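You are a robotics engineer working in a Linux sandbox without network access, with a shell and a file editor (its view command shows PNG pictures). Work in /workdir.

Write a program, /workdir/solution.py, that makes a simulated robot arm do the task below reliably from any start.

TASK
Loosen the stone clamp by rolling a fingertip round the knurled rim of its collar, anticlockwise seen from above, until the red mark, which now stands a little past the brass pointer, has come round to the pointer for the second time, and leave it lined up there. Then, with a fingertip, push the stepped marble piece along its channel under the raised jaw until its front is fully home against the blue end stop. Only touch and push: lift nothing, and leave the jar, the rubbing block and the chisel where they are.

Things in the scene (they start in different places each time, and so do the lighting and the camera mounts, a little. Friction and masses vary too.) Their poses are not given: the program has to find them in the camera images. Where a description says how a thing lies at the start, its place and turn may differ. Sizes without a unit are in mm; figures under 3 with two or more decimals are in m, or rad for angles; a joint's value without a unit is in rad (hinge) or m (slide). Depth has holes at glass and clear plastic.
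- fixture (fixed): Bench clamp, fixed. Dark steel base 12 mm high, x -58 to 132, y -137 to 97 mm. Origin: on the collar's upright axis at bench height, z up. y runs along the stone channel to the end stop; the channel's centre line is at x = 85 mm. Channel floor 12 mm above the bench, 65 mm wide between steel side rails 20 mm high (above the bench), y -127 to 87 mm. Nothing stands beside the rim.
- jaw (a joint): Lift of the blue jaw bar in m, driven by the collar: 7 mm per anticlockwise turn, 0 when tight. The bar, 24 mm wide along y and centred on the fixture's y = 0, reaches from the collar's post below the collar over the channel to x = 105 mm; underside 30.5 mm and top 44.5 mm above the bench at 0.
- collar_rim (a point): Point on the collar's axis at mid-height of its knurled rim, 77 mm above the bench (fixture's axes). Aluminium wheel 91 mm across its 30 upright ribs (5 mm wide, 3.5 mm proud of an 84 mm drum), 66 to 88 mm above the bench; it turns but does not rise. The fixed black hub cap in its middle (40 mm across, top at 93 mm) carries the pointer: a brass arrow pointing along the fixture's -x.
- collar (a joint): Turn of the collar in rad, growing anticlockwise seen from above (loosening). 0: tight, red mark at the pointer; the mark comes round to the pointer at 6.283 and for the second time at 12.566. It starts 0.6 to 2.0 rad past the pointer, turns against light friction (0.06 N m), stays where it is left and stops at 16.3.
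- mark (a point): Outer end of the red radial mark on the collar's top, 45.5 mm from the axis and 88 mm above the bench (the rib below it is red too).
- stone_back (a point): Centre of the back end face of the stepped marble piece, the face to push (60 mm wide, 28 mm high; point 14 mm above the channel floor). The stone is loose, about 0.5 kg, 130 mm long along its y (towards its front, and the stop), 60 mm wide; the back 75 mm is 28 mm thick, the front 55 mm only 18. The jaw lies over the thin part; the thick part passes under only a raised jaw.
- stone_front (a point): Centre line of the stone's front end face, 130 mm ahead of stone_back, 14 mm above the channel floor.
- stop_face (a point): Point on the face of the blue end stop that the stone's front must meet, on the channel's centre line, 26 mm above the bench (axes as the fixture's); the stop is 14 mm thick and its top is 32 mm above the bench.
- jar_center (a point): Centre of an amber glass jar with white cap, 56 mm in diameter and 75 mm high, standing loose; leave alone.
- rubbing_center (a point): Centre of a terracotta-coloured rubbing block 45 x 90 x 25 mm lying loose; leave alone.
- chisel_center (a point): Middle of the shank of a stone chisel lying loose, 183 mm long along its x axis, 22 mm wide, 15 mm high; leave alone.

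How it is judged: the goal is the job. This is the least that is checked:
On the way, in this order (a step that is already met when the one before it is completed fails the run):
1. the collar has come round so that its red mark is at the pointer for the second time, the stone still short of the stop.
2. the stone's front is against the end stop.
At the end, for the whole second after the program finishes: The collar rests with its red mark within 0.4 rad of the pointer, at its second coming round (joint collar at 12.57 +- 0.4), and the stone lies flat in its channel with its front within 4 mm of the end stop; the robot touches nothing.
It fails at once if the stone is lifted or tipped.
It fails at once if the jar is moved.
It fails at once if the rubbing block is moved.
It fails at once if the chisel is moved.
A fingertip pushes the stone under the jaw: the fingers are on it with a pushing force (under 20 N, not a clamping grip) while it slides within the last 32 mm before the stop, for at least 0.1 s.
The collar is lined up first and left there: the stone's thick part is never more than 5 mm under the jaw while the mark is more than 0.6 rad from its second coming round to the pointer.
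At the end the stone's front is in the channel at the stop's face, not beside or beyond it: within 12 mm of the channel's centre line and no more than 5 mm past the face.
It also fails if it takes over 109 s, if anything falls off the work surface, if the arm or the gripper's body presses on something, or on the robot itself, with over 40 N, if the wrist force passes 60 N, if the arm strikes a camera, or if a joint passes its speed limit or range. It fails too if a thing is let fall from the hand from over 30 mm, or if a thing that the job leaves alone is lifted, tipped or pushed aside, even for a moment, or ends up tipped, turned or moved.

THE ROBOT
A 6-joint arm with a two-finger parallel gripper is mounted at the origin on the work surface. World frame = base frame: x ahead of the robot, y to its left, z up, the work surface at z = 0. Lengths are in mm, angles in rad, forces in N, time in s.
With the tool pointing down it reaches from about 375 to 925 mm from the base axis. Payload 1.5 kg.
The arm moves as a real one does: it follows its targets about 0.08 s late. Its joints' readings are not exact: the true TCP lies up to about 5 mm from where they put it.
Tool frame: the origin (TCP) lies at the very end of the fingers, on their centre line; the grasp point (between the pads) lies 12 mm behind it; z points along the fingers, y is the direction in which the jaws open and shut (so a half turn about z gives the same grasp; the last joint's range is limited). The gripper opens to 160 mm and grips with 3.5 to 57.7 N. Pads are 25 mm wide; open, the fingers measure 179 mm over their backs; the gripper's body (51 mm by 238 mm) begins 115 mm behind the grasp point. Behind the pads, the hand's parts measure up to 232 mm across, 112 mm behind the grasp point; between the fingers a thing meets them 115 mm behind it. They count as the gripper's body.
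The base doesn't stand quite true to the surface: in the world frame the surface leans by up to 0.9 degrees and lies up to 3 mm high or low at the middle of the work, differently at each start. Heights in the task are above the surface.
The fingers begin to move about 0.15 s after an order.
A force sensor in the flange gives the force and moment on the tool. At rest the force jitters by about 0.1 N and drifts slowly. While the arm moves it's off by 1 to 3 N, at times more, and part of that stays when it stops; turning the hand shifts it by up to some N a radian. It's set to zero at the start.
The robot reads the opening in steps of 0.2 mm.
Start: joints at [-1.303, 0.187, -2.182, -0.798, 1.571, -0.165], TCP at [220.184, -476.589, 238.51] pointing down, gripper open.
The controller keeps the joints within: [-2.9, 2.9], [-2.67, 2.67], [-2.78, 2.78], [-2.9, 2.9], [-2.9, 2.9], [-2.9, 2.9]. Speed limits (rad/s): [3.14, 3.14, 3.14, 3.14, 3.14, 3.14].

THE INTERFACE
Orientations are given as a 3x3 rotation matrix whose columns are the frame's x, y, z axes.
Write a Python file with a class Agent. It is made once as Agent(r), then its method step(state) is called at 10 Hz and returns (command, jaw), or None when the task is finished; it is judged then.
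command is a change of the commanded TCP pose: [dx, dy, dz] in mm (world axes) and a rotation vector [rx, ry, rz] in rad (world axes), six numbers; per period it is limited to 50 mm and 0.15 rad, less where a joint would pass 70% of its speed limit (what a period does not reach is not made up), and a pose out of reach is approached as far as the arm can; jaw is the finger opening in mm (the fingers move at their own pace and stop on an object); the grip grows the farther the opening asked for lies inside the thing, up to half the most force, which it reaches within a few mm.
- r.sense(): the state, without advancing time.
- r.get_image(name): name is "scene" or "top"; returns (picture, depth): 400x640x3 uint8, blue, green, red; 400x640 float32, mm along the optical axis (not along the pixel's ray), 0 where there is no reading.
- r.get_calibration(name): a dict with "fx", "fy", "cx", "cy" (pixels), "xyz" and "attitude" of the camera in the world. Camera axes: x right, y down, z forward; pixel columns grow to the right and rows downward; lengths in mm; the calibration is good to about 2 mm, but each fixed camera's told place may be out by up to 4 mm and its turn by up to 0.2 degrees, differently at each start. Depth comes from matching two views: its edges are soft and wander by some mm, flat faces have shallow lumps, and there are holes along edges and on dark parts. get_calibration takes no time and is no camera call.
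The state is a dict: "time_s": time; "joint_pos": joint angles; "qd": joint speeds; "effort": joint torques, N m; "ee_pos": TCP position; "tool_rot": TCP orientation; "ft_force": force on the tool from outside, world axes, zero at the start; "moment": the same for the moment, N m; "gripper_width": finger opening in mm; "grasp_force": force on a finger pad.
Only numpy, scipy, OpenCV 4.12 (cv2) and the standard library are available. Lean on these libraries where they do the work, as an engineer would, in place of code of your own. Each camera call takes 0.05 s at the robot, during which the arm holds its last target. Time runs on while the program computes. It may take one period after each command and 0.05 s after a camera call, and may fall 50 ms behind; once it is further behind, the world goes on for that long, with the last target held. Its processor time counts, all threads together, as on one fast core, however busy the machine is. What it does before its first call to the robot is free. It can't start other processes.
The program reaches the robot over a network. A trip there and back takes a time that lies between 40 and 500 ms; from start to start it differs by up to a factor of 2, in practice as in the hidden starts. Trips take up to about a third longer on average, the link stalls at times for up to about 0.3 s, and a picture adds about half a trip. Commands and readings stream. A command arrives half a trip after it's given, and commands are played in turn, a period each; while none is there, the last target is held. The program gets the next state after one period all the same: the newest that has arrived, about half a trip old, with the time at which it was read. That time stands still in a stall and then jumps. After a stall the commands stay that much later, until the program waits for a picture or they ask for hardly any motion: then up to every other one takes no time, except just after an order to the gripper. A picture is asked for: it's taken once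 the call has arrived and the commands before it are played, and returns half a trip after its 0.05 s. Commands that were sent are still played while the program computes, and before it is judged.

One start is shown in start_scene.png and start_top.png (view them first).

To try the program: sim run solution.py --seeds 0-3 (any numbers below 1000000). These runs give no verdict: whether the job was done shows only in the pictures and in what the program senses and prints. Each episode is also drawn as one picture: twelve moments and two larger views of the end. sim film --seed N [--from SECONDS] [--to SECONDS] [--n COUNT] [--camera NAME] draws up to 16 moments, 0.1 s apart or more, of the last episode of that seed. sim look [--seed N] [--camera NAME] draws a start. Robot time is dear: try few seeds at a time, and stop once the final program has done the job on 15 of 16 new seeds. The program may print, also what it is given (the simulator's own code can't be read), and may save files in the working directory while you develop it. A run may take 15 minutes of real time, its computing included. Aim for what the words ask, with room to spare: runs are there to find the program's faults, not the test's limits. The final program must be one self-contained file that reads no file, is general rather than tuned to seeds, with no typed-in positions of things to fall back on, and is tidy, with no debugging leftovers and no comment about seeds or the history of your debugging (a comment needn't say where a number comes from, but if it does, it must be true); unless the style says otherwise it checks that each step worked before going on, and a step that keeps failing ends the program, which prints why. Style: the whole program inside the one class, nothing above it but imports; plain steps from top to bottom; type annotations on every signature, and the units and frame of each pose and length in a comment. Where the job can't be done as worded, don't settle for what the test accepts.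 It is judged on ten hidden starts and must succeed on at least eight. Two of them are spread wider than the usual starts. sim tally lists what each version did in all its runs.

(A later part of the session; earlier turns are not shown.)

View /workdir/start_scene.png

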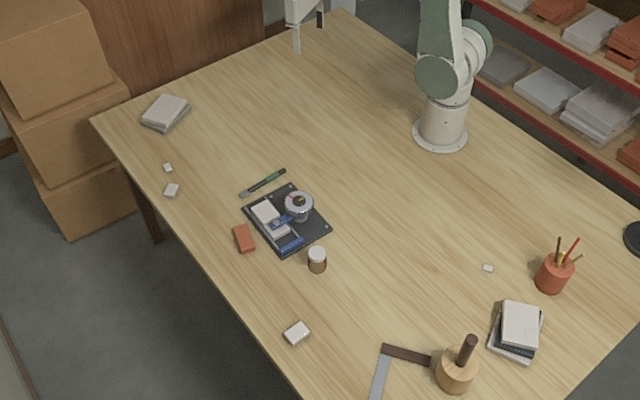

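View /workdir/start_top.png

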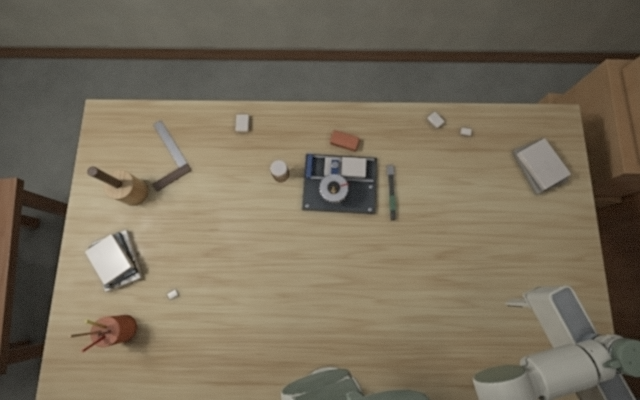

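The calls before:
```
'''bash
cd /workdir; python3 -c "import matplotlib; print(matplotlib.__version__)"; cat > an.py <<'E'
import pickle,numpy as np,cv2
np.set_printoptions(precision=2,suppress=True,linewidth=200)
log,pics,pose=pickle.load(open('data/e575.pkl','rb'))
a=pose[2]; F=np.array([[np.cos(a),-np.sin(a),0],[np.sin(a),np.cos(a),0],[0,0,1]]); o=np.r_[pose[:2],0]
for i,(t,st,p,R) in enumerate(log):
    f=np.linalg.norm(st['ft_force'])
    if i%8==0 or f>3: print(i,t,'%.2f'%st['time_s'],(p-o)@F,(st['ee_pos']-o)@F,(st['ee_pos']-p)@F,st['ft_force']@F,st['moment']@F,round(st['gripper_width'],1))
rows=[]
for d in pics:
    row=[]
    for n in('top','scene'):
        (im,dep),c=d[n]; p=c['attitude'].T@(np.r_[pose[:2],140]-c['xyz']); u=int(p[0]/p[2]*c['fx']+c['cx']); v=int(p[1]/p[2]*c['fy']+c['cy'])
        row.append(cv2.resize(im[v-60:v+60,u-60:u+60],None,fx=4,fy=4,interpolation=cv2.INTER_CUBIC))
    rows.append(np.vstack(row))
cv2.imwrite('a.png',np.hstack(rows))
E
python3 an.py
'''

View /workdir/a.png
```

```text
0  0.00 [-128.69 -569.43  233.66] [-128.97 -570.65  233.72] [-0.28 -1.23  0.06] [0. 0. 0.] [ 0. -0.  0.] 160.1
8  1.25 [-109.79 -485.79  229.36] [-118.06 -541.71  236.58] [ -8.27 -55.92   7.22] [-0.91 -1.08 -0.16] [-0.05  0.03  0.  ] 75.8
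16  2.05 [ -72.31 -319.95  220.84] [ -87.42 -408.09  230.31] [-15.11 -88.14   9.47] [-1.25 -0.74 -0.44] [-0.03  0.1   0.01] 0.5
17  2.15 [ -67.1  -296.89  219.65] [ -82.52 -386.51  229.26] [-15.43 -89.61   9.61] [-3.54 -0.71 -1.03] [-0.02  0.13  0.01] 0.5
18  2.24 [ -61.87 -273.76  218.46] [ -77.98 -366.21  228.24] [-16.11 -92.45   9.78] [-2.54 -1.79 -0.02] [-0.03  0.13  0.01] 0.5
19  2.34 [ -56.66 -250.7   217.28] [ -72.87 -343.6   227.41] [-16.21 -92.9   10.13] [-3.01 -0.67 -0.96] [-0.05  0.15  0.01] 0.5
20  2.45 [ -51.49 -227.84  216.1 ] [ -67.02 -318.79  226.6 ] [-15.53 -90.95  10.5 ] [-3.91 -0.87 -0.73] [-0.03  0.15  0.01] 0.5
21  2.54 [ -46.4  -205.32  214.94] [ -62.73 -297.45  225.18] [-16.33 -92.13  10.24] [-4.8  -2.6  -0.15] [-0.05  0.14  0.03] 0.5
22  2.65 [ -41.42 -183.27  213.81] [ -57.79 -272.2   223.28] [-16.37 -88.93   9.47] [-3.4  -1.7  -0.67] [-0.05  0.16  0.03] 0.5
23  2.75 [ -36.57 -161.84  212.71] [ -52.43 -249.25  222.24] [-15.86 -87.41   9.53] [-4.11 -1.19 -1.2 ] [-0.05  0.16  0.02] 0.5
24  2.83 [ -31.9  -141.14  211.65] [ -48.18 -230.23  221.22] [-16.28 -89.09   9.58] [-4.16 -1.4  -0.45] [-0.04  0.17  0.03] 0.5
25  2.94 [ -27.42 -121.32  210.63] [ -42.78 -205.89  219.88] [-15.36 -84.57   9.26] [-3.68 -1.09 -0.34] [-0.04  0.18  0.02] 0.5
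26  3.05 [ -23.17 -102.52  209.66] [ -37.48 -182.13  218.57] [-14.31 -79.61   8.91] [-3.86 -2.95  0.05] [-0.04  0.16  0.03] 0.5
27  3.15 [-19.18 -84.87 208.75] [ -32.7  -160.83  217.43] [-13.52 -75.97   8.68] [-4.57 -2.42 -1.26] [-0.06  0.2   0.03] 0.5
28  3.24 [-15.48 -68.5  207.91] [ -28.22 -142.01  216.58] [-12.74 -73.52   8.67] [-4.6  -2.87 -0.16] [-0.05  0.19  0.03] 0.5
29  3.34 [-12.1  -53.55 207.14] [ -23.53 -122.3   215.73] [-11.43 -68.75   8.59] [-4.78 -3.58 -0.82] [-0.06  0.21  0.03] 0.5
30  3.44 [ -9.07 -40.15 206.46] [ -19.46 -103.62  214.6 ] [-10.39 -63.47   8.15] [-5.61 -3.1   0.15] [-0.07  0.23  0.04] 0.5
31  3.54 [ -6.43 -28.45 205.85] [-15.6  -86.12 213.57] [ -9.17 -57.67   7.71] [-5.   -3.13 -1.79] [-0.06  0.23  0.04] 0.5
32  3.64 [ -4.2  -18.57 205.35] [-11.99 -69.98 212.62] [ -7.79 -51.41   7.28] [-5.87 -3.71 -1.85] [-0.07  0.21  0.04] 0.5
33  3.75 [ -2.41 -10.65 204.94] [ -8.16 -54.35 211.69] [ -5.76 -43.7    6.75] [-5.81 -3.19 -1.35] [-0.06  0.24  0.04] 0.5
34  3.85 [ -1.09  -4.82 204.64] [ -4.98 -41.54 210.96] [ -3.89 -36.72   6.32] [-5.47 -3.68 -0.14] [-0.08  0.23  0.04] 0.5
35  3.94 [ -0.28  -1.23 204.46] [ -2.56 -31.26 210.35] [ -2.28 -30.04   5.89] [-6.59 -3.22 -1.44] [-0.06  0.23  0.04] 0.5
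36  4.05 [  0.    -0.   204.39] [ -0.15 -21.08 209.8 ] [ -0.15 -21.08   5.41] [-5.96 -3.41 -0.74] [-0.06  0.24  0.05] 0.5
37  4.14 [  0.    -0.   203.34] [  1.46 -14.23 209.48] [  1.46 -14.23   6.15] [-5.63 -4.39 -0.85] [-0.05  0.22  0.04] 0.5
38  4.24 [  0.    -0.   200.35] [  2.7   -8.79 209.21] [ 2.7  -8.79  8.86] [-5.49 -3.9   0.1 ] [-0.06  0.21  0.04] 0.5
39  4.35 [  0.    -0.   195.72] [  3.51  -5.4  209.12] [ 3.51 -5.4  13.4 ] [-5.95 -4.16 -1.21] [-0.08  0.25  0.05] 0.5
40  4.44 [  0.   -0.  189.7] [  3.75  -4.61 209.04] [ 3.75 -4.61 19.34] [-5.83 -4.09 -0.75] [-0.09  0.22  0.05] 0.5
41  4.54 [  0.    -0.   182.59] [  4.02  -4.62 208.09] [ 4.02 -4.62 25.5 ] [-6.33 -4.15 -0.5 ] [-0.13  0.25  0.04] 0.5
42  4.65 [  0.    -0.   174.65] [  4.71  -4.4  205.2 ] [ 4.71 -4.4  30.55] [-5.91 -3.9  -0.1 ] [-0.13  0.24  0.05] 0.5
43  4.75 [  0.    -0.   166.16] [  4.02  -4.58 199.37] [ 4.02 -4.58 33.21] [-5.91 -4.72  0.32] [-0.12  0.25  0.04] 0.5
44  4.84 [  0.    -0.   157.39] [  3.88  -4.64 193.35] [ 3.88 -4.64 35.95] [-6.13 -3.94  0.12] [-0.11  0.24  0.04] 0.5
45  4.95 [  0.    -0.   148.63] [  3.9   -4.62 185.35] [ 3.9  -4.62 36.73] [-6.01 -3.51 -0.44] [-0.12  0.24  0.05] 0.5
46  5.05 [  0.    -0.   140.13] [  3.89  -4.64 177.22] [ 3.89 -4.64 37.08] [-5.97 -4.18 -0.04] [-0.11  0.23  0.05] 0.5
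47  5.13 [  0.    -0.   132.19] [  3.87  -4.64 170.07] [ 3.87 -4.64 37.87] [-6.69 -4.72 -0.88] [-0.11  0.23  0.06] 0.5
48  5.25 [  0.    -0.   125.08] [  3.87  -4.61 159.82] [ 3.87 -4.61 34.74] [-5.65 -5.36 -0.07] [-0.12  0.24  0.04] 0.5
49  5.35 [  0.    -0.   119.07] [  3.85  -4.52 151.13] [ 3.85 -4.52 32.07] [-6.17 -3.4   0.58] [-0.1   0.25  0.05] 0.5
50  5.44 [  0.    -0.   114.43] [  3.83  -4.49 143.43] [ 3.83 -4.49 29.  ] [-6.23 -4.41  0.24] [-0.12  0.23  0.03] 0.5
51  5.54 [  0.     0.   111.45] [  3.83  -4.49 135.64] [ 3.83 -4.49 24.19] [-5.81 -4.04 -0.36] [-0.11  0.24  0.04] 0.5
52  5.65 [  0.     0.   110.39] [  3.78  -4.49 128.15] [ 3.78 -4.49 17.76] [-6.65 -4.04  0.02] [-0.11  0.23  0.04] 0.5
53 w 5.74 [  0.     0.   110.39] [  3.78  -4.49 122.92] [ 3.78 -4.49 12.52] [-5.25 -3.77  0.27] [-0.09  0.22  0.04] 0.5
54 w 5.84 [  0.     0.   110.39] [  3.75  -4.51 118.54] [ 3.75 -4.51  8.15] [-5.35 -3.64 -0.66] [-0.08  0.23  0.05] 0.5
55 w 5.95 [  0.     0.   110.39] [  3.69  -4.53 115.74] [ 3.69 -4.53  5.35] [-5.26 -3.79 -0.63] [-0.1   0.22  0.05] 0.5
56 w 6.05 [  0.     0.   110.39] [  3.84  -4.48 115.19] [ 3.84 -4.48  4.8 ] [-5.94 -3.92 -0.29] [-0.09  0.23  0.05] 0.5
57 w 6.15 [  0.     0.   110.39] [  4.06  -4.37 115.43] [ 4.06 -4.37  5.04] [-5.57 -3.62 -0.5 ] [-0.08  0.22  0.04] 0.5
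58 w 6.24 [  0.     0.   110.39] [  3.9   -4.44 115.28] [ 3.9  -4.44  4.89] [-6.26 -3.44 -0.78] [-0.1   0.23  0.04] 0.5
59 w 6.34 [  0.     0.   110.39] [  3.93  -4.41 115.34] [ 3.93 -4.41  4.95] [-5.68 -3.65 -0.77] [-0.09  0.23  0.04] 0.5
60 w 6.44 [  0.     0.   110.39] [  3.87  -4.43 115.3 ] [ 3.87 -4.43  4.91] [-6.   -3.55 -0.63] [-0.1   0.23  0.04] 0.5
61 z 6.55 [  0.     0.   109.99] [  3.85  -4.45 115.28] [ 3.85 -4.45  5.29] [-5.74 -3.77 -0.5 ] [-0.09  0.23  0.04] 0.5
62 z 6.63 [  0.     0.   109.59] [  3.85  -4.45 115.29] [ 3.85 -4.45  5.7 ] [-5.99 -3.52 -0.39] [-0.1   0.23  0.04] 0.5
63 z 6.75 [  0.     0.   109.19] [  3.82  -4.42 115.28] [ 3.82 -4.42  6.09] [-5.73 -3.35 -0.13] [-0.09  0.23  0.04] 0.5
64 z 6.83 [  0.     0.   108.79] [  3.81  -4.44 115.26] [ 3.81 -4.44  6.47] [-6.34 -3.65 -0.37] [-0.1   0.23  0.05] 0.5
65 z 6.94 [  0.     0.   108.39] [  3.81  -4.42 115.06] [ 3.81 -4.42  6.66] [-5.98 -3.58 -0.41] [-0.09  0.23  0.05] 0.5
66 z 7.05 [  0.     0.   107.99] [  3.77  -4.43 114.48] [ 3.77 -4.43  6.49] [-5.79 -4.03 -0.34] [-0.1   0.24  0.05] 0.5
67 z 7.15 [  0.     0.   107.59] [  3.73  -4.46 113.95] [ 3.73 -4.46  6.36] [-6.27 -3.79 -0.44] [-0.09  0.24  0.04] 0.5
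68 z 7.23 [  0.     0.   107.19] [  3.73  -4.44 113.59] [ 3.73 -4.44  6.4 ] [-6.07 -3.33 -0.36] [-0.08  0.24  0.05] 0.5
69 z 7.35 [  0.     0.   106.79] [  3.76  -4.44 113.11] [ 3.76 -4.44  6.32] [-5.84 -3.27 -0.11] [-0.1   0.23  0.04] 0.5
70 z 7.44 [  0.     0.   106.39] [  3.72  -4.45 112.71] [ 3.72 -4.45  6.31] [-6.11 -3.85 -0.64] [-0.11  0.23  0.04] 0.5
71 z 7.54 [  0.     0.   105.99] [  3.73  -4.43 112.33] [ 3.73 -4.43  6.34] [-5.83 -2.92 -0.32] [-0.09  0.22  0.03] 0.5
72 z 7.64 [  0.     0.   105.59] [  3.75  -4.45 111.93] [ 3.75 -4.45  6.33] [-5.61 -3.31 -0.45] [-0.08  0.22  0.04] 0.5
73 z 7.75 [  0.     0.   105.19] [  3.73  -4.46 111.47] [ 3.73 -4.46  6.27] [-5.9  -3.39 -0.74] [-0.09  0.23  0.05] 0.5
74 z 7.84 [  0.     0.   104.79] [  3.77  -4.45 111.12] [ 3.77 -4.45  6.33] [-5.52 -3.32 -0.36] [-0.09  0.23  0.04] 0.5
75 z 7.94 [  0.     0.   104.39] [  3.73  -4.45 110.7 ] [ 3.73 -4.45  6.31] [-5.71 -3.16 -0.34] [-0.09  0.22  0.04] 0.5
76 z 8.03 [  0.     0.   103.99] [  3.76  -4.45 110.37] [ 3.76 -4.45  6.38] [-5.73 -3.77 -0.41] [-0.09  0.22  0.04] 0.5
77 z 8.14 [  0.     0.   103.59] [  3.74  -4.45 109.92] [ 3.74 -4.45  6.32] [-5.71 -3.4   0.05] [-0.08  0.22  0.04] 0.5
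78 z 8.25 [  0.     0.   103.19] [  3.75  -4.45 109.5 ] [ 3.75 -4.45  6.31] [-5.65 -3.77  0.18] [-0.1   0.22  0.04] 0.5
79 z 8.35 [  0.     0.   102.79] [  3.74  -4.45 109.07] [ 3.74 -4.45  6.28] [-5.92 -4.02  0.47] [-0.1   0.22  0.04] 0.5
80 z 8.45 [  0.     0.   102.39] [  3.73  -4.45 108.68] [ 3.73 -4.45  6.29] [-5.97 -3.51  0.41] [-0.09  0.23  0.05] 0.5
81 z 8.55 [  0.     0.   101.99] [  3.75  -4.45 108.29] [ 3.75 -4.45  6.3 ] [-6.07 -3.73 -0.18] [-0.09  0.23  0.04] 0.5
82 z 8.65 [  0.     0.   101.59] [  3.73  -4.45 107.87] [ 3.73 -4.45  6.28] [-5.64 -4.09 -0.27] [-0.09  0.24  0.04] 0.5
83 z 8.75 [  0.     0.   101.19] [  3.76  -4.44 107.49] [ 3.76 -4.44  6.3 ] [-5.95 -3.72 -0.27] [-0.09  0.23  0.04] 0.5
84 z 8.84 [  0.     0.   100.79] [  3.76  -4.44 107.12] [ 3.76 -4.44  6.33] [-5.93 -3.74 -0.01] [-0.09  0.24  0.05] 0.5
85 z 8.95 [  0.     0.   100.39] [  3.75  -4.45 106.7 ] [ 3.75 -4.45  6.31] [-6.45 -3.95  0.02] [-0.11  0.24  0.04] 0.5
86 z 9.04 [ 0.    0.   99.99] [  3.75  -4.43 106.32] [ 3.75 -4.43  6.33] [-6.11 -4.01  0.08] [-0.1   0.24  0.04] 0.5
87 z 9.15 [ 0.    0.   99.59] [  3.75  -4.44 105.89] [ 3.75 -4.44  6.3 ] [-5.99 -4.12 -0.07] [-0.1   0.24  0.04] 0.5
88 z 9.25 [ 0.    0.   99.19] [  3.75  -4.46 105.48] [ 3.75 -4.46  6.29] [-6.22 -4.09  0.26] [-0.1   0.24  0.04] 0.5
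89 z 9.34 [ 0.    0.   98.79] [  3.72  -4.44 105.1 ] [ 3.72 -4.44  6.3 ] [-5.87 -3.77  0.04] [-0.1   0.24  0.04] 0.5
90 z 9.45 [ 0.    0.   98.39] [  3.75  -4.45 104.68] [ 3.75 -4.45  6.29] [-6.06 -3.97 -0.12] [-0.11  0.24  0.05] 0.5
91 z 9.53 [ 0.    0.   97.99] [  3.75  -4.44 104.36] [ 3.75 -4.44  6.36] [-5.56 -4.04 -0.45] [-0.11  0.23  0.04] 0.5
92 z 9.65 [ 0.    0.   97.59] [  3.74  -4.45 103.89] [ 3.74 -4.45  6.3 ] [-5.84 -4.54  0.17] [-0.11  0.24  0.04] 0.5
93 z 9.74 [ 0.    0.   97.19] [  3.76  -4.47 103.53] [ 3.76 -4.47  6.33] [-6.43 -4.45 -0.05] [-0.11  0.23  0.05] 0.5
94 z 9.85 [ 0.    0.   96.79] [  3.73  -4.43 103.08] [ 3.73 -4.43  6.29] [-5.62 -4.08  0.38] [-0.12  0.23  0.04] 0.5
95 z 9.93 [ 0.    0.   96.39] [  3.75  -4.46 102.74] [ 3.75 -4.46  6.35] [-6.22 -4.38  0.04] [-0.12  0.23  0.03] 0.5
96 z 10.04 [ 0.    0.   95.99] [  3.75  -4.46 102.31] [ 3.75 -4.46  6.32] [-6.24 -4.49  0.27] [-0.12  0.24  0.04] 0.5
97 z 10.15 [ 0.    0.   95.59] [  3.74  -4.43 101.88] [ 3.74 -4.43  6.29] [-5.87 -4.    0.08] [-0.1   0.23  0.04] 0.5
98 z 10.25 [ 0.    0.   95.19] [  3.75  -4.44 101.48] [ 3.75 -4.44  6.29] [-6.18 -4.36  0.46] [-0.11  0.23  0.04] 0.5
99 z 10.35 [ 0.    0.   94.79] [  3.74  -4.45 101.09] [ 3.74 -4.45  6.29] [-5.68 -4.41  0.06] [-0.12  0.23  0.05] 0.5
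100 z 10.45 [ 0.    0.   94.39] [  3.77  -4.44 100.71] [ 3.77 -4.44  6.32] [-5.99 -3.92 -0.11] [-0.1   0.23  0.04] 0.5
101 z 10.53 [ 0.    0.   93.99] [  3.75  -4.46 100.35] [ 3.75 -4.46  6.36] [-5.82 -3.88 -0.01] [-0.1   0.23  0.04] 0.5
102 z 10.64 [ 0.    0.   93.59] [ 3.76 -4.47 99.93] [ 3.76 -4.47  6.34] [-5.87 -4.37 -0.04] [-0.1   0.22  0.03] 0.5
103 z 10.74 [ 0.    0.   93.19] [ 3.75 -4.45 99.51] [ 3.75 -4.45  6.32] [-5.73 -4.14  0.3 ] [-0.09  0.24  0.05] 0.5
104 z 10.84 [ 0.    0.   92.79] [ 3.75 -4.43 99.12] [ 3.75 -4.43  6.33] [-5.86 -3.88  0.24] [-0.09  0.24  0.04] 0.5
105 z 10.95 [ 0.    0.   92.39] [ 3.79 -4.43 98.95] [ 3.79 -4.43  6.56] [-9.93 -5.17  6.63] [-0.4   1.29  0.07] 0.5
106 z 11.05 [ 0.    0.   92.39] [ 3.8  -4.42 98.91] [ 3.8  -4.42  6.52] [-12.92  -6.09  10.9 ] [-0.63  2.05  0.08] 0.5
107 z 11.14 [ 0.    0.   92.39] [ 3.83 -4.43 98.88] [ 3.83 -4.43  6.49] [-16.25  -7.67  15.73] [-0.86  2.81  0.1 ] 0.5
108 z 11.25 [ 0.    0.   92.39] [ 3.85 -4.41 98.87] [ 3.85 -4.41  6.47] [-19.61  -8.61  20.85] [-1.14  3.74  0.12] 0.5
109 z 11.34 [ 0.    0.   92.39] [ 3.87 -4.42 98.84] [ 3.87 -4.42  6.45] [-21.86  -8.94  23.79] [-1.28  4.26  0.13] 0.5
110 z 11.45 [ 0.    0.   92.39] [ 3.85 -4.41 98.84] [ 3.85 -4.41  6.45] [-22.    -9.12  23.86] [-1.28  4.25  0.12] 0.5
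111 z 11.54 [ 0.    0.   92.39] [ 3.86 -4.42 98.85] [ 3.86 -4.42  6.45] [-21.74  -9.19  23.71] [-1.29  4.23  0.12] 0.5
112 z 11.64 [ 0.    0.   92.52] [ 3.87 -4.44 98.84] [ 3.87 -4.44  6.32] [-21.99  -9.47  24.04] [-1.27  4.24  0.13] 0.5
113 z 11.74 [ 0.   0.  92.9] [ 3.86 -4.41 98.83] [ 3.86 -4.41  5.93] [-21.8   -9.14  23.72] [-1.28  4.24  0.13] 0.5
114 z 11.84 [ 0.    0.   93.49] [ 3.86 -4.41 98.85] [ 3.86 -4.41  5.36] [-21.8   -9.42  23.8 ] [-1.28  4.24  0.12] 0.5
115 z 11.94 [ 0.    0.   94.26] [ 3.87 -4.42 98.85] [ 3.87 -4.42  4.58] [-21.94  -8.81  23.85] [-1.27  4.24  0.12] 0.5
116 z 12.04 [ 0.   0.  95.2] [ 3.87 -4.41 98.86] [ 3.87 -4.41  3.66] [-21.72  -9.16  24.03] [-1.28  4.24  0.13] 0.5
117 z 12.15 [ 0.    0.   96.28] [ 3.85 -4.42 98.86] [ 3.85 -4.42  2.58] [-19.57  -8.42  20.47] [-1.13  3.72  0.11] 0.5
118 z 12.25 [ 0.    0.   97.46] [ 3.8  -4.43 98.93] [ 3.8  -4.43  1.46] [-12.72  -5.89  10.97] [-0.6   1.96  0.08] 0.5
119 z 12.33 [ 0.    0.   98.73] [ 3.72 -4.47 98.97] [ 3.72 -4.47  0.24] [-6.31 -3.56  2.54] [-0.09  0.3   0.05] 0.5
120 z 12.44 [  0.     0.   100.05] [ 2.92 -4.71 99.04] [ 2.92 -4.71 -1.  ] [-6.74 -3.48 -0.42] [-0.1   0.24  0.04] 0.5
121 z 12.55 [  0.     0.   101.39] [  3.    -4.67 100.4 ] [ 3.   -4.67 -0.99] [-5.99 -3.56 -0.15] [-0.1   0.23  0.03] 0.5
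122 z 12.65 [  0.     0.   102.74] [  3.45  -4.55 102.15] [ 3.45 -4.55 -0.59] [-5.9  -3.48 -0.45] [-0.1   0.24  0.04] 0.5
123 z 12.74 [  0.     0.   104.06] [  3.59  -4.51 103.55] [ 3.59 -4.51 -0.5 ] [-5.9  -3.72 -0.46] [-0.09  0.24  0.04] 0.5
124 z 12.85 [  0.     0.   105.32] [  3.62  -4.5  105.07] [ 3.62 -4.5  -0.25] [-6.09 -3.72 -0.66] [-0.09  0.23  0.05] 0.5
125 z 12.95 [  0.    0.  106.5] [  3.69  -4.5  106.49] [ 3.69 -4.5  -0.02] [-5.89 -4.17 -0.75] [-0.1   0.23  0.03] 0.5
126 z 13.04 [  0.     0.   107.58] [  3.69  -4.49 107.73] [ 3.69 -4.49  0.15] [-5.57 -3.86 -0.4 ] [-0.11  0.22  0.04] 0.5
127 z 13.15 [  0.     0.   108.52] [  3.72  -4.49 109.17] [ 3.72 -4.49  0.65] [-5.35 -3.79 -0.79] [-0.1   0.23  0.04] 0.5
128 z 13.25 [  0.    0.  109.3] [  3.71  -4.47 110.41] [ 3.71 -4.47  1.11] [-5.95 -4.01 -0.77] [-0.12  0.24  0.05] 0.5
129 z 13.35 [  0.     0.   109.89] [  3.71  -4.46 111.57] [ 3.71 -4.46  1.68] [-6.04 -4.25 -0.52] [-0.11  0.25  0.05] 0.5
130 z 13.44 [  0.     0.   110.26] [  3.73  -4.48 112.53] [ 3.73 -4.48  2.27] [-6.99 -3.93 -0.83] [-0.11  0.25  0.05] 0.5
131 z 13.55 [  0.     0.   110.39] [  3.73  -4.46 113.52] [ 3.73 -4.46  3.13] [-6.67 -3.83 -0.85] [-0.11  0.25  0.06] 0.5
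132 z 13.65 [ -1.42   0.   110.4 ] [  3.73  -4.47 114.26] [ 5.14 -4.47  3.86] [-6.46 -4.04 -1.06] [-0.12  0.24  0.04] 0.5
133 z 13.75 [ -5.33  -0.   110.41] [  3.74  -4.48 114.78] [ 9.07 -4.48  4.37] [-6.32 -4.15 -0.84] [-0.11  0.23  0.04] 0.5
134 z 13.84 [-11.25  -0.   110.44] [  3.74  -4.47 115.08] [14.99 -4.47  4.64] [-6.04 -4.11 -1.03] [-0.12  0.24  0.04] 0.5
135 z 13.95 [-18.67   0.   110.47] [  3.73  -4.49 115.27] [22.4  -4.49  4.81] [-6.63 -3.97 -0.9 ] [-0.11  0.24  0.05] 0.5
136 z 14.05 [-27.08   0.   110.5 ] [  2.45  -4.75 115.52] [29.53 -4.75  5.02] [-5.92 -3.63 -0.69] [-0.1   0.18  0.04] 0.5
137 z 14.15 [-36.     0.   110.54] [ -2.42  -4.75 115.3 ] [33.58 -4.75  4.77] [-5.98 -3.04 -0.61] [-0.1   0.2   0.04] 0.5
< truncated lines 125-422 >
...5 [50.8  -0.   78.11] [58.33 -4.63 84.42] [ 7.53 -4.63  6.32] [ 0.61 -3.5  -0.86] [-0.06 -1.35  0.03] 0.5
436 -x 45.46 [50.4  -0.   78.11] [58.31 -4.77 84.69] [ 7.91 -4.77  6.58] [ 1.86 -5.1  -1.34] [-0.01 -1.66  0.03] 0.5
437 -x 45.56 [50.   -0.   78.11] [58.27 -4.86 84.92] [ 8.27 -4.86  6.81] [ 1.75 -3.35 -0.8 ] [-0.11 -1.7   0.  ] 0.5
438 -x 45.66 [50.   -0.   78.11] [58.25 -5.05 85.16] [ 8.25 -5.05  7.05] [ 3.01 -4.92 -1.18] [-0.11 -1.91  0.03] 0.5
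439 -x 45.76 [50.   -0.   78.11] [58.14 -5.03 85.25] [ 8.14 -5.03  7.14] [ 4.61 -3.35 -3.34] [ 0.01 -2.46  0.03] 0.5
440 -x 45.85 [50.   -0.   78.11] [58.11 -5.09 85.44] [ 8.11 -5.09  7.33] [ 6.01 -3.61 -3.83] [ 0.06 -2.66  0.01] 0.5
441 -x 45.95 [50.   -0.   78.11] [58.02 -5.12 85.51] [ 8.02 -5.12  7.4 ] [ 7.58 -2.7  -5.89] [ 0.16 -3.18  0.01] 0.5
442 -x 46.05 [50.   -0.   78.11] [58.02 -5.12 85.55] [ 8.02 -5.12  7.44] [ 7.77 -2.58 -6.25] [ 0.18 -3.23  0.01] 0.5
443 -x 46.16 [50.   -0.   78.11] [57.99 -5.1  85.52] [ 7.99 -5.1   7.41] [ 7.78 -2.38 -6.46] [ 0.17 -3.22  0.02] 0.5
444 -x 46.26 [50.11 -0.   78.11] [58.02 -5.11 85.52] [ 7.91 -5.11  7.42] [ 8.03 -2.61 -5.9 ] [ 0.17 -3.22  0.01] 0.5
445 -x 46.35 [50.43 -0.   78.11] [58.01 -5.1  85.53] [ 7.58 -5.1   7.42] [ 7.72 -2.67 -5.99] [ 0.16 -3.22  0.01] 0.5
446 -x 46.45 [50.95 -0.   78.11] [58.03 -5.12 85.55] [ 7.09 -5.12  7.44] [ 7.7  -2.69 -5.72] [ 0.17 -3.22  0.01] 0.5
447 -x 46.55 [51.63 -0.   78.11] [58.01 -5.12 85.52] [ 6.38 -5.12  7.42] [ 7.91 -2.18 -5.53] [ 0.17 -3.22  0.01] 0.5
448 -x 46.66 [52.47 -0.   78.11] [58.01 -5.11 85.53] [ 5.54 -5.11  7.43] [ 7.98 -2.51 -5.86] [ 0.17 -3.23  0.01] 0.5
449 -x 46.76 [53.44 -0.   78.11] [58.04 -5.11 85.56] [ 4.6  -5.11  7.45] [ 7.69 -2.59 -5.83] [ 0.17 -3.21  0.01] 0.5
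450 -x 46.85 [54.52 -0.   78.11] [58.07 -5.09 85.53] [ 3.55 -5.09  7.42] [ 6.5  -2.93 -5.67] [ 0.08 -2.89  0.01] 0.5
451 -x 46.96 [55.7  -0.   78.11] [58.18 -5.02 85.47] [ 2.48 -5.02  7.37] [ 3.93 -3.66 -4.05] [-0.06 -2.29  0.03] 0.5
452 -x 47.06 [56.96 -0.   78.11] [58.34 -4.94 85.29] [ 1.38 -4.94  7.18] [ 0.23 -4.14 -1.03] [-0.28 -1.4   0.05] 0.5
453 -x 47.16 [58.28 -0.   78.11] [58.51 -4.78 85.04] [ 0.24 -4.78  6.94] [-2.81 -5.    2.57] [-0.44 -0.51  0.05] 0.5
454 -x 47.26 [59.63 -0.   78.11] [58.52 -4.25 84.23] [-1.11 -4.25  6.12] [-3.68 -4.4   1.96] [-0.31 -0.37  0.05] 0.5
455 -x 47.36 [61.   -0.   78.11] [58.48 -3.61 83.03] [-2.52 -3.61  4.93] [-4.81 -4.02  1.06] [-0.17 -0.09  0.05] 0.5
456 -x 47.45 [62.37 -0.   78.11] [58.55 -3.54 81.91] [-3.82 -3.54  3.81] [-6.01 -3.74 -0.2 ] [-0.1   0.24  0.04] 0.5
457 -x 47.55 [63.72 -0.   78.11] [60.   -3.82 81.74] [-3.72 -3.82  3.64] [-6.33 -3.7  -0.78] [-0.1   0.24  0.05] 0.5
458 -x 47.65 [65.04 -0.   78.11] [62.28 -4.   82.35] [-2.76 -4.    4.24] [-6.5  -4.25 -0.37] [-0.11  0.23  0.04] 0.5
459 -x 47.76 [66.3  -0.   78.11] [64.13 -4.26 82.57] [-2.17 -4.26  4.46] [-6.54 -3.88 -0.38] [-0.11  0.26  0.05] 0.5
460 -x 47.85 [67.48 -0.   78.11] [65.54 -4.4  82.65] [-1.94 -4.4   4.54] [-6.17 -3.93 -0.22] [-0.1   0.25  0.05] 0.5
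461 -x 47.95 [68.56 -0.   78.11] [67.02 -4.44 82.75] [-1.54 -4.44  4.64] [-6.01 -3.33 -0.42] [-0.09  0.24  0.04] 0.5
462 -x 48.06 [69.53 -0.   78.11] [68.53 -4.46 82.78] [-1.01 -4.46  4.68] [-5.64 -3.68 -0.47] [-0.1   0.23  0.04] 0.5
463 -x 48.14 [70.37 -0.   78.11] [69.62 -4.47 82.82] [-0.75 -4.47  4.71] [-6.73 -4.09 -0.68] [-0.11  0.25  0.05] 0.5
464 -x 48.25 [71.05 -0.   78.11] [70.95 -4.48 82.84] [-0.11 -4.48  4.73] [-6.59 -4.3  -0.52] [-0.11  0.25  0.06] 0.5
465 -x 48.36 [71.57 -0.   78.11] [72.13 -4.48 82.82] [ 0.56 -4.48  4.71] [-6.39 -4.08 -0.01] [-0.1   0.25  0.05] 0.5
466 -x 48.45 [71.89 -0.   78.11] [73.06 -4.5  82.86] [ 1.17 -4.5   4.75] [-6.18 -3.66 -0.5 ] [-0.1   0.25  0.05] 0.5
467 -x 48.56 [72.   -0.   78.11] [74.   -4.47 82.88] [ 2.   -4.47  4.77] [-6.31 -3.97 -0.4 ] [-0.11  0.24  0.04] 0.5
468 -x 48.65 [72.    0.99 78.12] [74.65 -4.48 82.87] [ 2.65 -5.47  4.76] [-6.21 -3.88 -0.25] [-0.1   0.25  0.05] 0.5
469 -x 49.48 [72.    3.77 78.14] [75.73 -4.5  82.9 ] [ 3.73 -8.26  4.76] [-6.29 -3.43 -0.42] [-0.09  0.24  0.05] 0.5
470 -x 49.58 [72.    8.03 78.18] [75.71 -4.48 82.88] [  3.71 -12.5    4.7 ] [-6.7  -3.5  -0.01] [-0.09  0.25  0.05] 0.5
471 -x 49.68 [72.   13.48 78.23] [75.83 -4.43 82.91] [  3.83 -17.91   4.68] [-6.68 -3.25 -0.07] [-0.08  0.25  0.05] 0.5
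472 -x 49.78 [72.   19.83 78.28] [76.26 -3.87 82.94] [  4.26 -23.69   4.66] [-6.36 -4.27 -0.05] [-0.15  0.24  0.04] 0.5
473 -x 49.88 [72.   26.76 78.34] [76.16 -0.15 82.94] [  4.16 -26.91   4.6 ] [-5.77 -4.73  0.08] [-0.15  0.23  0.04] 0.5
474 -x 49.98 [72.   34.   78.41] [76.01  5.06 82.98] [  4.01 -28.94   4.57] [-6.34 -4.12 -0.35] [-0.12  0.25  0.04] 0.5
475 -x 50.08 [72.   41.24 78.47] [75.83 11.33 82.99] [  3.83 -29.91   4.52] [-5.2 -3.8 -0.4] [-0.12  0.22  0.04] 0.5
476 -x 50.17 [72.   48.17 78.53] [75.73 17.59 83.03] [  3.73 -30.59   4.5 ] [-6.15 -4.13 -0.94] [-0.12  0.24  0.05] 0.5
477 -x 50.27 [72.   54.52 78.59] [75.67 24.77 83.08] [  3.67 -29.75   4.49] [-5.72 -3.92 -0.83] [-0.11  0.23  0.03] 0.5
478 -x 50.38 [72.   59.97 78.64] [75.62 32.05 83.12] [  3.62 -27.92   4.48] [-5.45 -3.8  -0.57] [-0.1   0.23  0.04] 0.5
479 -x 50.48 [72.   64.23 78.68] [75.61 39.21 83.18] [  3.61 -25.02   4.5 ] [-6.58 -4.45 -0.95] [-0.11  0.25  0.04] 0.5
480 -x 50.58 [72.   67.01 78.7 ] [75.62 46.5  83.25] [  3.62 -20.51   4.55] [-5.81 -3.87 -0.41] [-0.1   0.23  0.04] 0.5
481 -x 50.68 [72.   68.   78.71] [75.64 52.44 83.31] [  3.64 -15.56   4.6 ] [-6.37 -3.13 -0.05] [-0.09  0.23  0.04] 0.5
482 -x 50.73 [71.08 68.   78.69] [75.63 55.05 83.31] [  4.55 -12.95   4.62] [-6.16 -3.96 -0.1 ] [-0.1   0.23  0.03] 0.5
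483 -x 50.88 [68.5  68.   78.63] [75.66 61.07 83.44] [ 7.16 -6.93  4.81] [-6.83 -3.75 -0.77] [-0.08  0.25  0.04] 0.5
484 -x 50.98 [64.51 68.   78.53] [75.63 62.93 83.47] [11.12 -5.07  4.94] [-5.99 -3.81 -0.54] [-0.08  0.25  0.05] 0.5
485 -x 51.08 [59.37 68.   78.41] [75.74 62.48 83.38] [16.37 -5.52  4.97] [-5.84 -4.61 -0.4 ] [-0.15  0.23  0.04] 0.5
486 -x 51.18 [53.33 68.   78.27] [75.51 63.33 83.47] [22.18 -4.67  5.21] [-6.55 -4.33 -0.35] [-0.11  0.27  0.04] 0.5
487 -x 51.28 [46.66 68.   78.11] [74.18 63.19 83.  ] [27.53 -4.81  4.9 ] [-5.91 -4.04 -0.51] [-0.11  0.23  0.04] 0.5
488 -x 51.38 [39.59 68.   77.94] [70.32 63.19 82.58] [30.73 -4.81  4.64] [-5.47 -4.13 -0.85] [-0.11  0.22  0.04] 0.5
489 -x 51.48 [32.41 68.   77.77] [65.77 63.34 82.88] [33.37 -4.66  5.11] [-5.87 -3.   -1.08] [-0.09  0.22  0.04] 0.5
490 -x 51.58 [25.34 68.   77.6 ] [60.74 63.48 83.09] [35.4  -4.52  5.5 ] [-5.19 -3.15 -0.53] [-0.1   0.21  0.04] 0.5
491 -x 51.68 [18.67 68.   77.44] [53.85 63.55 83.08] [35.18 -4.45  5.64] [-5.99 -3.87 -0.3 ] [-0.12  0.21  0.04] 0.5
492 -x 51.77 [12.63 68.   77.3 ] [47.56 63.57 82.98] [34.93 -4.43  5.68] [-5.22 -4.21 -0.87] [-0.11  0.21  0.04] 0.5
493 -x 51.88 [ 7.49 68.   77.17] [39.83 63.6  82.82] [32.34 -4.4   5.65] [-6.21 -4.08 -0.89] [-0.11  0.23  0.03] 0.5
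494 -x 51.98 [ 3.5  68.   77.08] [32.74 63.62 82.7 ] [29.24 -4.38  5.62] [-6.27 -4.1  -0.43] [-0.11  0.23  0.04] 0.5
495 -x 52.08 [ 0.92 68.   77.02] [26.4  63.66 82.53] [25.48 -4.34  5.52] [-6.03 -3.6  -1.15] [-0.1   0.24  0.04] 0.5
496 -x 52.18 [-0. 68. 77.] [19.48 63.65 82.35] [19.48 -4.35  5.35] [-5.87 -3.26 -1.15] [-0.1   0.24  0.05] 0.5
497 w 52.28 [-0. 68. 77.] [13.87 63.67 82.21] [13.87 -4.33  5.22] [-5.62 -4.06 -0.9 ] [-0.1   0.22  0.04] 0.5
498 w 52.38 [-0. 68. 77.] [ 9.6  63.67 82.08] [ 9.6  -4.33  5.09] [-5.52 -4.44 -0.88] [-0.12  0.24  0.04] 0.5
499 w 52.48 [-0. 68. 77.] [ 6.15 63.67 81.95] [ 6.15 -4.33  4.95] [-5.62 -4.28 -0.05] [-0.11  0.23  0.03] 0.5
500 w 52.58 [-0. 68. 77.] [ 4.17 63.6  81.86] [ 4.17 -4.4   4.87] [-5.55 -3.62 -0.63] [-0.1   0.24  0.03] 0.5
501 w 52.68 [-0. 68. 77.] [ 3.87 63.57 81.88] [ 3.87 -4.43  4.88] [-5.28 -3.98 -0.77] [-0.11  0.22  0.04] 0.5
502 w 52.78 [-0. 68. 77.] [ 3.94 63.58 81.93] [ 3.94 -4.42  4.94] [-5.3  -3.83 -0.85] [-0.11  0.22  0.04] 0.5
503 w 52.88 [-0. 68. 77.] [ 3.94 63.54 81.91] [ 3.94 -4.46  4.92] [-5.41 -3.99 -0.51] [-0.09  0.21  0.03] 0.5
504 w 52.97 [-0. 68. 77.] [ 3.92 63.57 81.89] [ 3.92 -4.43  4.9 ] [-5.81 -4.01 -0.76] [-0.1   0.22  0.04] 0.5
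505 -y 53.08 [-0.  67.6 77. ] [ 3.94 63.54 81.9 ] [ 3.94 -4.06  4.91] [-5.17 -3.86 -0.6 ] [-0.1   0.21  0.03] 0.5
506 -y 53.17 [ 0.  67.2 77. ] [ 3.9  63.57 81.9 ] [ 3.9  -3.63  4.91] [-5.26 -3.84 -0.45] [-0.1   0.22  0.04] 0.5
507 -y 53.28 [ 0.  66.8 77. ] [ 3.77 63.52 81.81] [ 3.77 -3.28  4.81] [-5.1  -3.86 -0.6 ] [-0.1   0.22  0.03] 0.5
508 -y 53.38 [ 0.  66.4 77. ] [ 3.79 63.51 81.83] [ 3.79 -2.89  4.83] [-5.45 -3.83 -0.58] [-0.1   0.2   0.04] 0.5
509 -y 53.48 [ 0. 66. 77.] [ 3.71 63.5  81.79] [ 3.71 -2.5   4.8 ] [-5.58 -3.6  -0.33] [-0.09  0.21  0.04] 0.5
510 -y 53.58 [ 0.  65.6 77. ] [ 3.39 63.36 81.61] [ 3.39 -2.24  4.61] [-5.52 -3.8  -0.81] [-0.09  0.21  0.04] 0.5
511 -y 53.68 [ 0.  65.2 77. ] [ 3.18 63.28 81.62] [ 3.18 -1.92  4.62] [-5.32 -3.98 -0.6 ] [-0.09  0.22  0.03] 0.5
512 -y 53.78 [ 0.  64.8 77. ] [ 3.38 62.76 81.75] [ 3.38 -2.04  4.75] [-5.49 -3.98 -0.79] [-0.11  0.23  0.04] 0.5
513 -y 53.88 [ 0.  64.4 77. ] [ 3.52 62.12 81.78] [ 3.52 -2.28  4.79] [-5.57 -3.81 -0.64] [-0.1   0.23  0.04] 0.5
514 -y 53.98 [ 0. 64. 77.] [ 3.62 61.54 81.77] [ 3.62 -2.46  4.77] [-5.42 -4.35 -0.61] [-0.1   0.22  0.04] 0.5
515 -y 54.08 [ 0.  63.6 77. ] [ 3.7  61.07 81.8 ] [ 3.7  -2.53  4.8 ] [-5.73 -3.76 -0.25] [-0.09  0.23  0.04] 0.5
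516 -y 54.17 [ 0.  63.2 77. ] [ 3.71 60.55 81.77] [ 3.71 -2.65  4.78] [-5.84 -3.45 -0.03] [-0.1   0.22  0.04] 0.5
517 -y 54.28 [ 0.  62.8 77. ] [ 3.74 60.11 81.79] [ 3.74 -2.69  4.8 ] [-5.58 -3.65  0.19] [-0.09  0.23  0.04] 0.5
518 -y 54.38 [ 0.  62.4 77. ] [ 3.76 59.73 81.8 ] [ 3.76 -2.67  4.8 ] [-5.86 -3.35 -0.47] [-0.08  0.23  0.05] 0.5
519 -y 54.48 [ 0. 62. 77.] [ 3.76 59.3  81.8 ] [ 3.76 -2.7   4.8 ] [-5.8  -3.6  -0.14] [-0.08  0.24  0.04] 0.5
520 -y 54.58 [ 0.  61.6 77. ] [ 3.76 58.91 81.8 ] [ 3.76 -2.69  4.8 ] [-6.11 -3.31 -0.08] [-0.08  0.24  0.05] 0.5
521 -y 54.68 [ 0.  61.2 77. ] [ 3.76 58.51 81.79] [ 3.76 -2.69  4.8 ] [-5.81 -3.28 -0.21] [-0.08  0.24  0.04] 0.5
522 -y 54.77 [ 0.  60.8 77. ] [ 3.75 58.15 81.8 ] [ 3.75 -2.65  4.8 ] [-5.79 -3.45  0.01] [-0.08  0.23  0.05] 0.5
523 -y 54.88 [ 0.  60.4 77. ] [ 3.75 57.74 81.79] [ 3.75 -2.66  4.8 ] [-6.03 -3.13 -0.16] [-0.07  0.24  0.05] 0.5
524 -y 54.97 [ 0. 60. 77.] [ 3.74 57.38 81.79] [ 3.74 -2.62  4.79] [-6.57 -3.31 -0.42] [-0.08  0.26  0.05] 0.5
525 -y 55.08 [ 0.  59.6 77. ] [ 3.77 56.89 81.8 ] [ 3.77 -2.71  4.8 ] [-6.56 -3.31 -0.49] [-0.08  0.25  0.05] 0.5
526 -y 55.17 [ 0.  59.2 77. ] [ 3.74 56.52 81.78] [ 3.74 -2.68  4.78] [-6.28 -3.56 -0.77] [-0.08  0.25  0.04] 0.5
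527 -y 55.27 [ 0.  58.8 77. ] [ 3.74 56.12 81.78] [ 3.74 -2.68  4.78] [-6.3  -3.18 -0.47] [-0.07  0.24  0.05] 0.5
528 -y 55.38 [ 0.  58.4 77. ] [ 3.76 55.73 81.79] [ 3.76 -2.67  4.79] [-6.44 -3.28 -0.61] [-0.07  0.25  0.04] 0.5
529 -y 55.48 [ 0. 58. 77.] [ 3.76 55.29 81.79] [ 3.76 -2.71  4.8 ] [-6.14 -3.03 -0.25] [-0.07  0.25  0.04] 0.5
530 -y 55.58 [ 0.  57.6 77. ] [ 3.76 54.91 81.79] [ 3.76 -2.69  4.79] [-5.89 -3.35 -0.75] [-0.07  0.24  0.05] 0.5
531 -y 55.67 [ 0.  57.2 77. ] [ 3.77 54.55 81.79] [ 3.77 -2.65  4.8 ] [-5.96 -3.35 -0.12] [-0.09  0.23  0.05] 0.5
532 -y 55.77 [ 0.  56.8 77. ] [ 3.76 54.1  81.79] [ 3.76 -2.7   4.8 ] [-6.28 -3.43 -0.44] [-0.09  0.24  0.05] 0.5
533 -y 55.88 [ 0.  56.4 77. ] [ 3.77 53.86 81.84] [ 3.77 -2.54  4.84] [-5.88 -3.15 -0.82] [-0.    0.2   0.05] 0.5
534 -y 55.98 [ 0. 56. 77.] [ 3.71 53.81 81.85] [ 3.71 -2.19  4.85] [-5.46 -2.58 -1.58] [0.24 0.05 0.05] 0.5
535 -y 56.08 [ 0.  55.6 77. ] [ 3.69 53.76 81.87] [ 3.69 -1.84  4.88] [-4.6  -1.1  -2.51] [ 0.51 -0.13  0.07] 0.5
536 -y 56.17 [ 0.  55.2 77. ] [ 3.6  53.77 81.9 ] [ 3.6  -1.43  4.91] [-4.26 -0.26 -2.91] [ 0.76 -0.17  0.07] 0.5
537 -y 56.28 [ 0.  54.8 77. ] [ 3.44 53.74 81.93] [ 3.44 -1.06  4.94] [-4.56  0.95 -3.7 ] [ 1.11 -0.2   0.07] 0.5
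538 -y 56.38 [ 0.  54.4 77. ] [ 3.3  53.73 81.95] [ 3.3  -0.67  4.96] [-4.03  2.01 -3.77] [ 1.39 -0.23  0.07] 0.5
539 -y 56.48 [ 0. 54. 77.] [ 3.21 53.7  81.97] [ 3.21 -0.3   4.97] [-3.98  3.07 -4.22] [ 1.6  -0.23  0.07] 0.5
540 -y 56.58 [ 0.  53.6 77. ] [ 3.08 53.68 81.96] [3.08 0.08 4.97] [-3.66  3.78 -4.53] [ 1.77 -0.25  0.08] 0.5
541 -y 56.68 [ 0.  53.6 77. ] [ 2.99 53.71 82.04] [2.99 0.11 5.04] [-3.73  4.92 -4.65] [ 1.93 -0.26  0.08] 0.5
542 -y 56.77 [ 0.  53.6 77. ] [ 2.86 53.7  82.  ] [2.86 0.1  5.01] [-3.63  4.97 -4.71] [ 2.08 -0.27  0.08] 0.5
543 -y 56.88 [ 0.  53.6 77. ] [ 2.74 53.69 82.03] [2.74 0.09 5.03] [-4.07  5.63 -4.8 ] [ 2.23 -0.28  0.08] 0.5
544 -y 56.97 [ 0.  53.6 77. ] [ 2.65 53.71 82.05] [2.65 0.11 5.05] [-4.15  6.51 -4.78] [ 2.38 -0.28  0.08] 0.5
545 -y 57.08 [ 0.  53.6 77. ] [ 2.58 53.68 82.07] [2.58 0.08 5.07] [-3.9   6.52 -5.46] [ 2.48 -0.29  0.09] 0.5
546 -y 57.18 [ 0.  53.6 77. ] [ 2.55 53.7  82.06] [2.55 0.1  5.07] [-4.09  6.95 -5.14] [ 2.48 -0.27  0.09] 0.5
547 -y 57.28 [ 0.   53.76 77.  ] [ 2.58 53.68 82.09] [ 2.58 -0.08  5.09] [-4.17  6.63 -5.1 ] [ 2.48 -0.28  0.08] 0.5
548 -y 57.38 [ 0.   54.22 77.  ] [ 2.54 53.67 82.04] [ 2.54 -0.55  5.04] [-4.16  6.69 -5.15] [ 2.48 -0.27  0.07] 0.5
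549 -y 57.48 [ 0.   54.93 77.  ] [ 2.53 53.69 82.04] [ 2.53 -1.24  5.04] [-4.06  6.55 -5.09] [ 2.49 -0.28  0.08] 0.5
550 -y 57.58 [ 0.   55.85 77.  ] [ 2.56 53.7  82.07] [ 2.56 -2.15  5.07] [-3.61  6.95 -4.9 ] [ 2.48 -0.28  0.09] 0.5
551 -y 57.68 [ 0.   56.94 77.  ] [ 2.58 53.68 82.07] [ 2.58 -3.26  5.08] [-4.04  6.66 -5.24] [ 2.48 -0.27  0.09] 0.5
552 -y 57.78 [ 0.   58.16 77.  ] [ 2.56 53.69 82.07] [ 2.56 -4.46  5.07] [-4.23  6.59 -5.23] [ 2.48 -0.28  0.08] 0.5
553 -y 57.88 [ 0.   59.46 77.  ] [ 2.56 53.68 82.05] [ 2.56 -5.77  5.06] [-4.02  6.67 -5.17] [ 2.48 -0.29  0.08] 0.5
554 -y 57.98 [ 0.  60.8 77. ] [ 2.6  53.72 82.06] [ 2.6  -7.08  5.07] [-4.81  5.69 -5.61] [ 2.17 -0.12  0.08] 0.5
555 -y 58.08 [ 0.   62.14 77.  ] [ 2.59 53.74 82.  ] [ 2.59 -8.4   5.  ] [-5.38  3.94 -4.55] [1.75 0.04 0.07] 0.5
556 -y 58.17 [ 0.   63.44 77.  ] [ 2.64 53.79 81.95] [ 2.64 -9.65  4.95] [-6.44  1.28 -2.87] [1.23 0.36 0.06] 0.5
557 -y 58.27 [ 0.   64.66 77.  ] [ 2.86 53.83 81.89] [  2.86 -10.83   4.89] [-7.79 -0.56 -1.65] [0.73 0.53 0.04] 0.5
558 -y 58.38 [ 0.   65.75 77.  ] [ 3.76 53.86 81.92] [  3.76 -11.89   4.92] [-7.14 -2.56 -0.44] [0.08 0.41 0.04] 0.5
559 -y 58.48 [ 0.   66.67 77.  ] [ 5.02 55.06 82.53] [  5.02 -11.61   5.53] [-5.54 -4.14 -0.07] [-0.12  0.22  0.04] 0.5
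560 -y 58.58 [-0.   67.38 77.  ] [ 4.44 57.11 82.15] [  4.44 -10.27   5.16] [-6.6  -3.49 -0.12] [-0.09  0.25  0.06] 0.5
561 -y 58.68 [-0.   67.84 77.  ] [ 4.08 58.83 81.92] [ 4.08 -9.    4.92] [-6.56 -3.84 -0.63] [-0.1   0.25  0.05] 0.5
562 -y 58.77 [-0. 68. 77.] [ 3.94 60.1  81.85] [ 3.94 -7.9   4.86] [-6.03 -3.79 -0.73] [-0.1   0.24  0.05] 0.5
563 -y 58.88 [-0. 68. 77.] [ 3.84 61.51 81.81] [ 3.84 -6.49  4.82] [-5.83 -3.77 -1.02] [-0.09  0.26  0.04] 0.5
Traceback (most recent call last):
  File "<string>", line 1, in <module>
    import matplotlib; print(matplotlib.__version__)
    ^^^^^^^^^^^^^^^^^
ModuleNotFoundError: No module named 'matplotlib'
```

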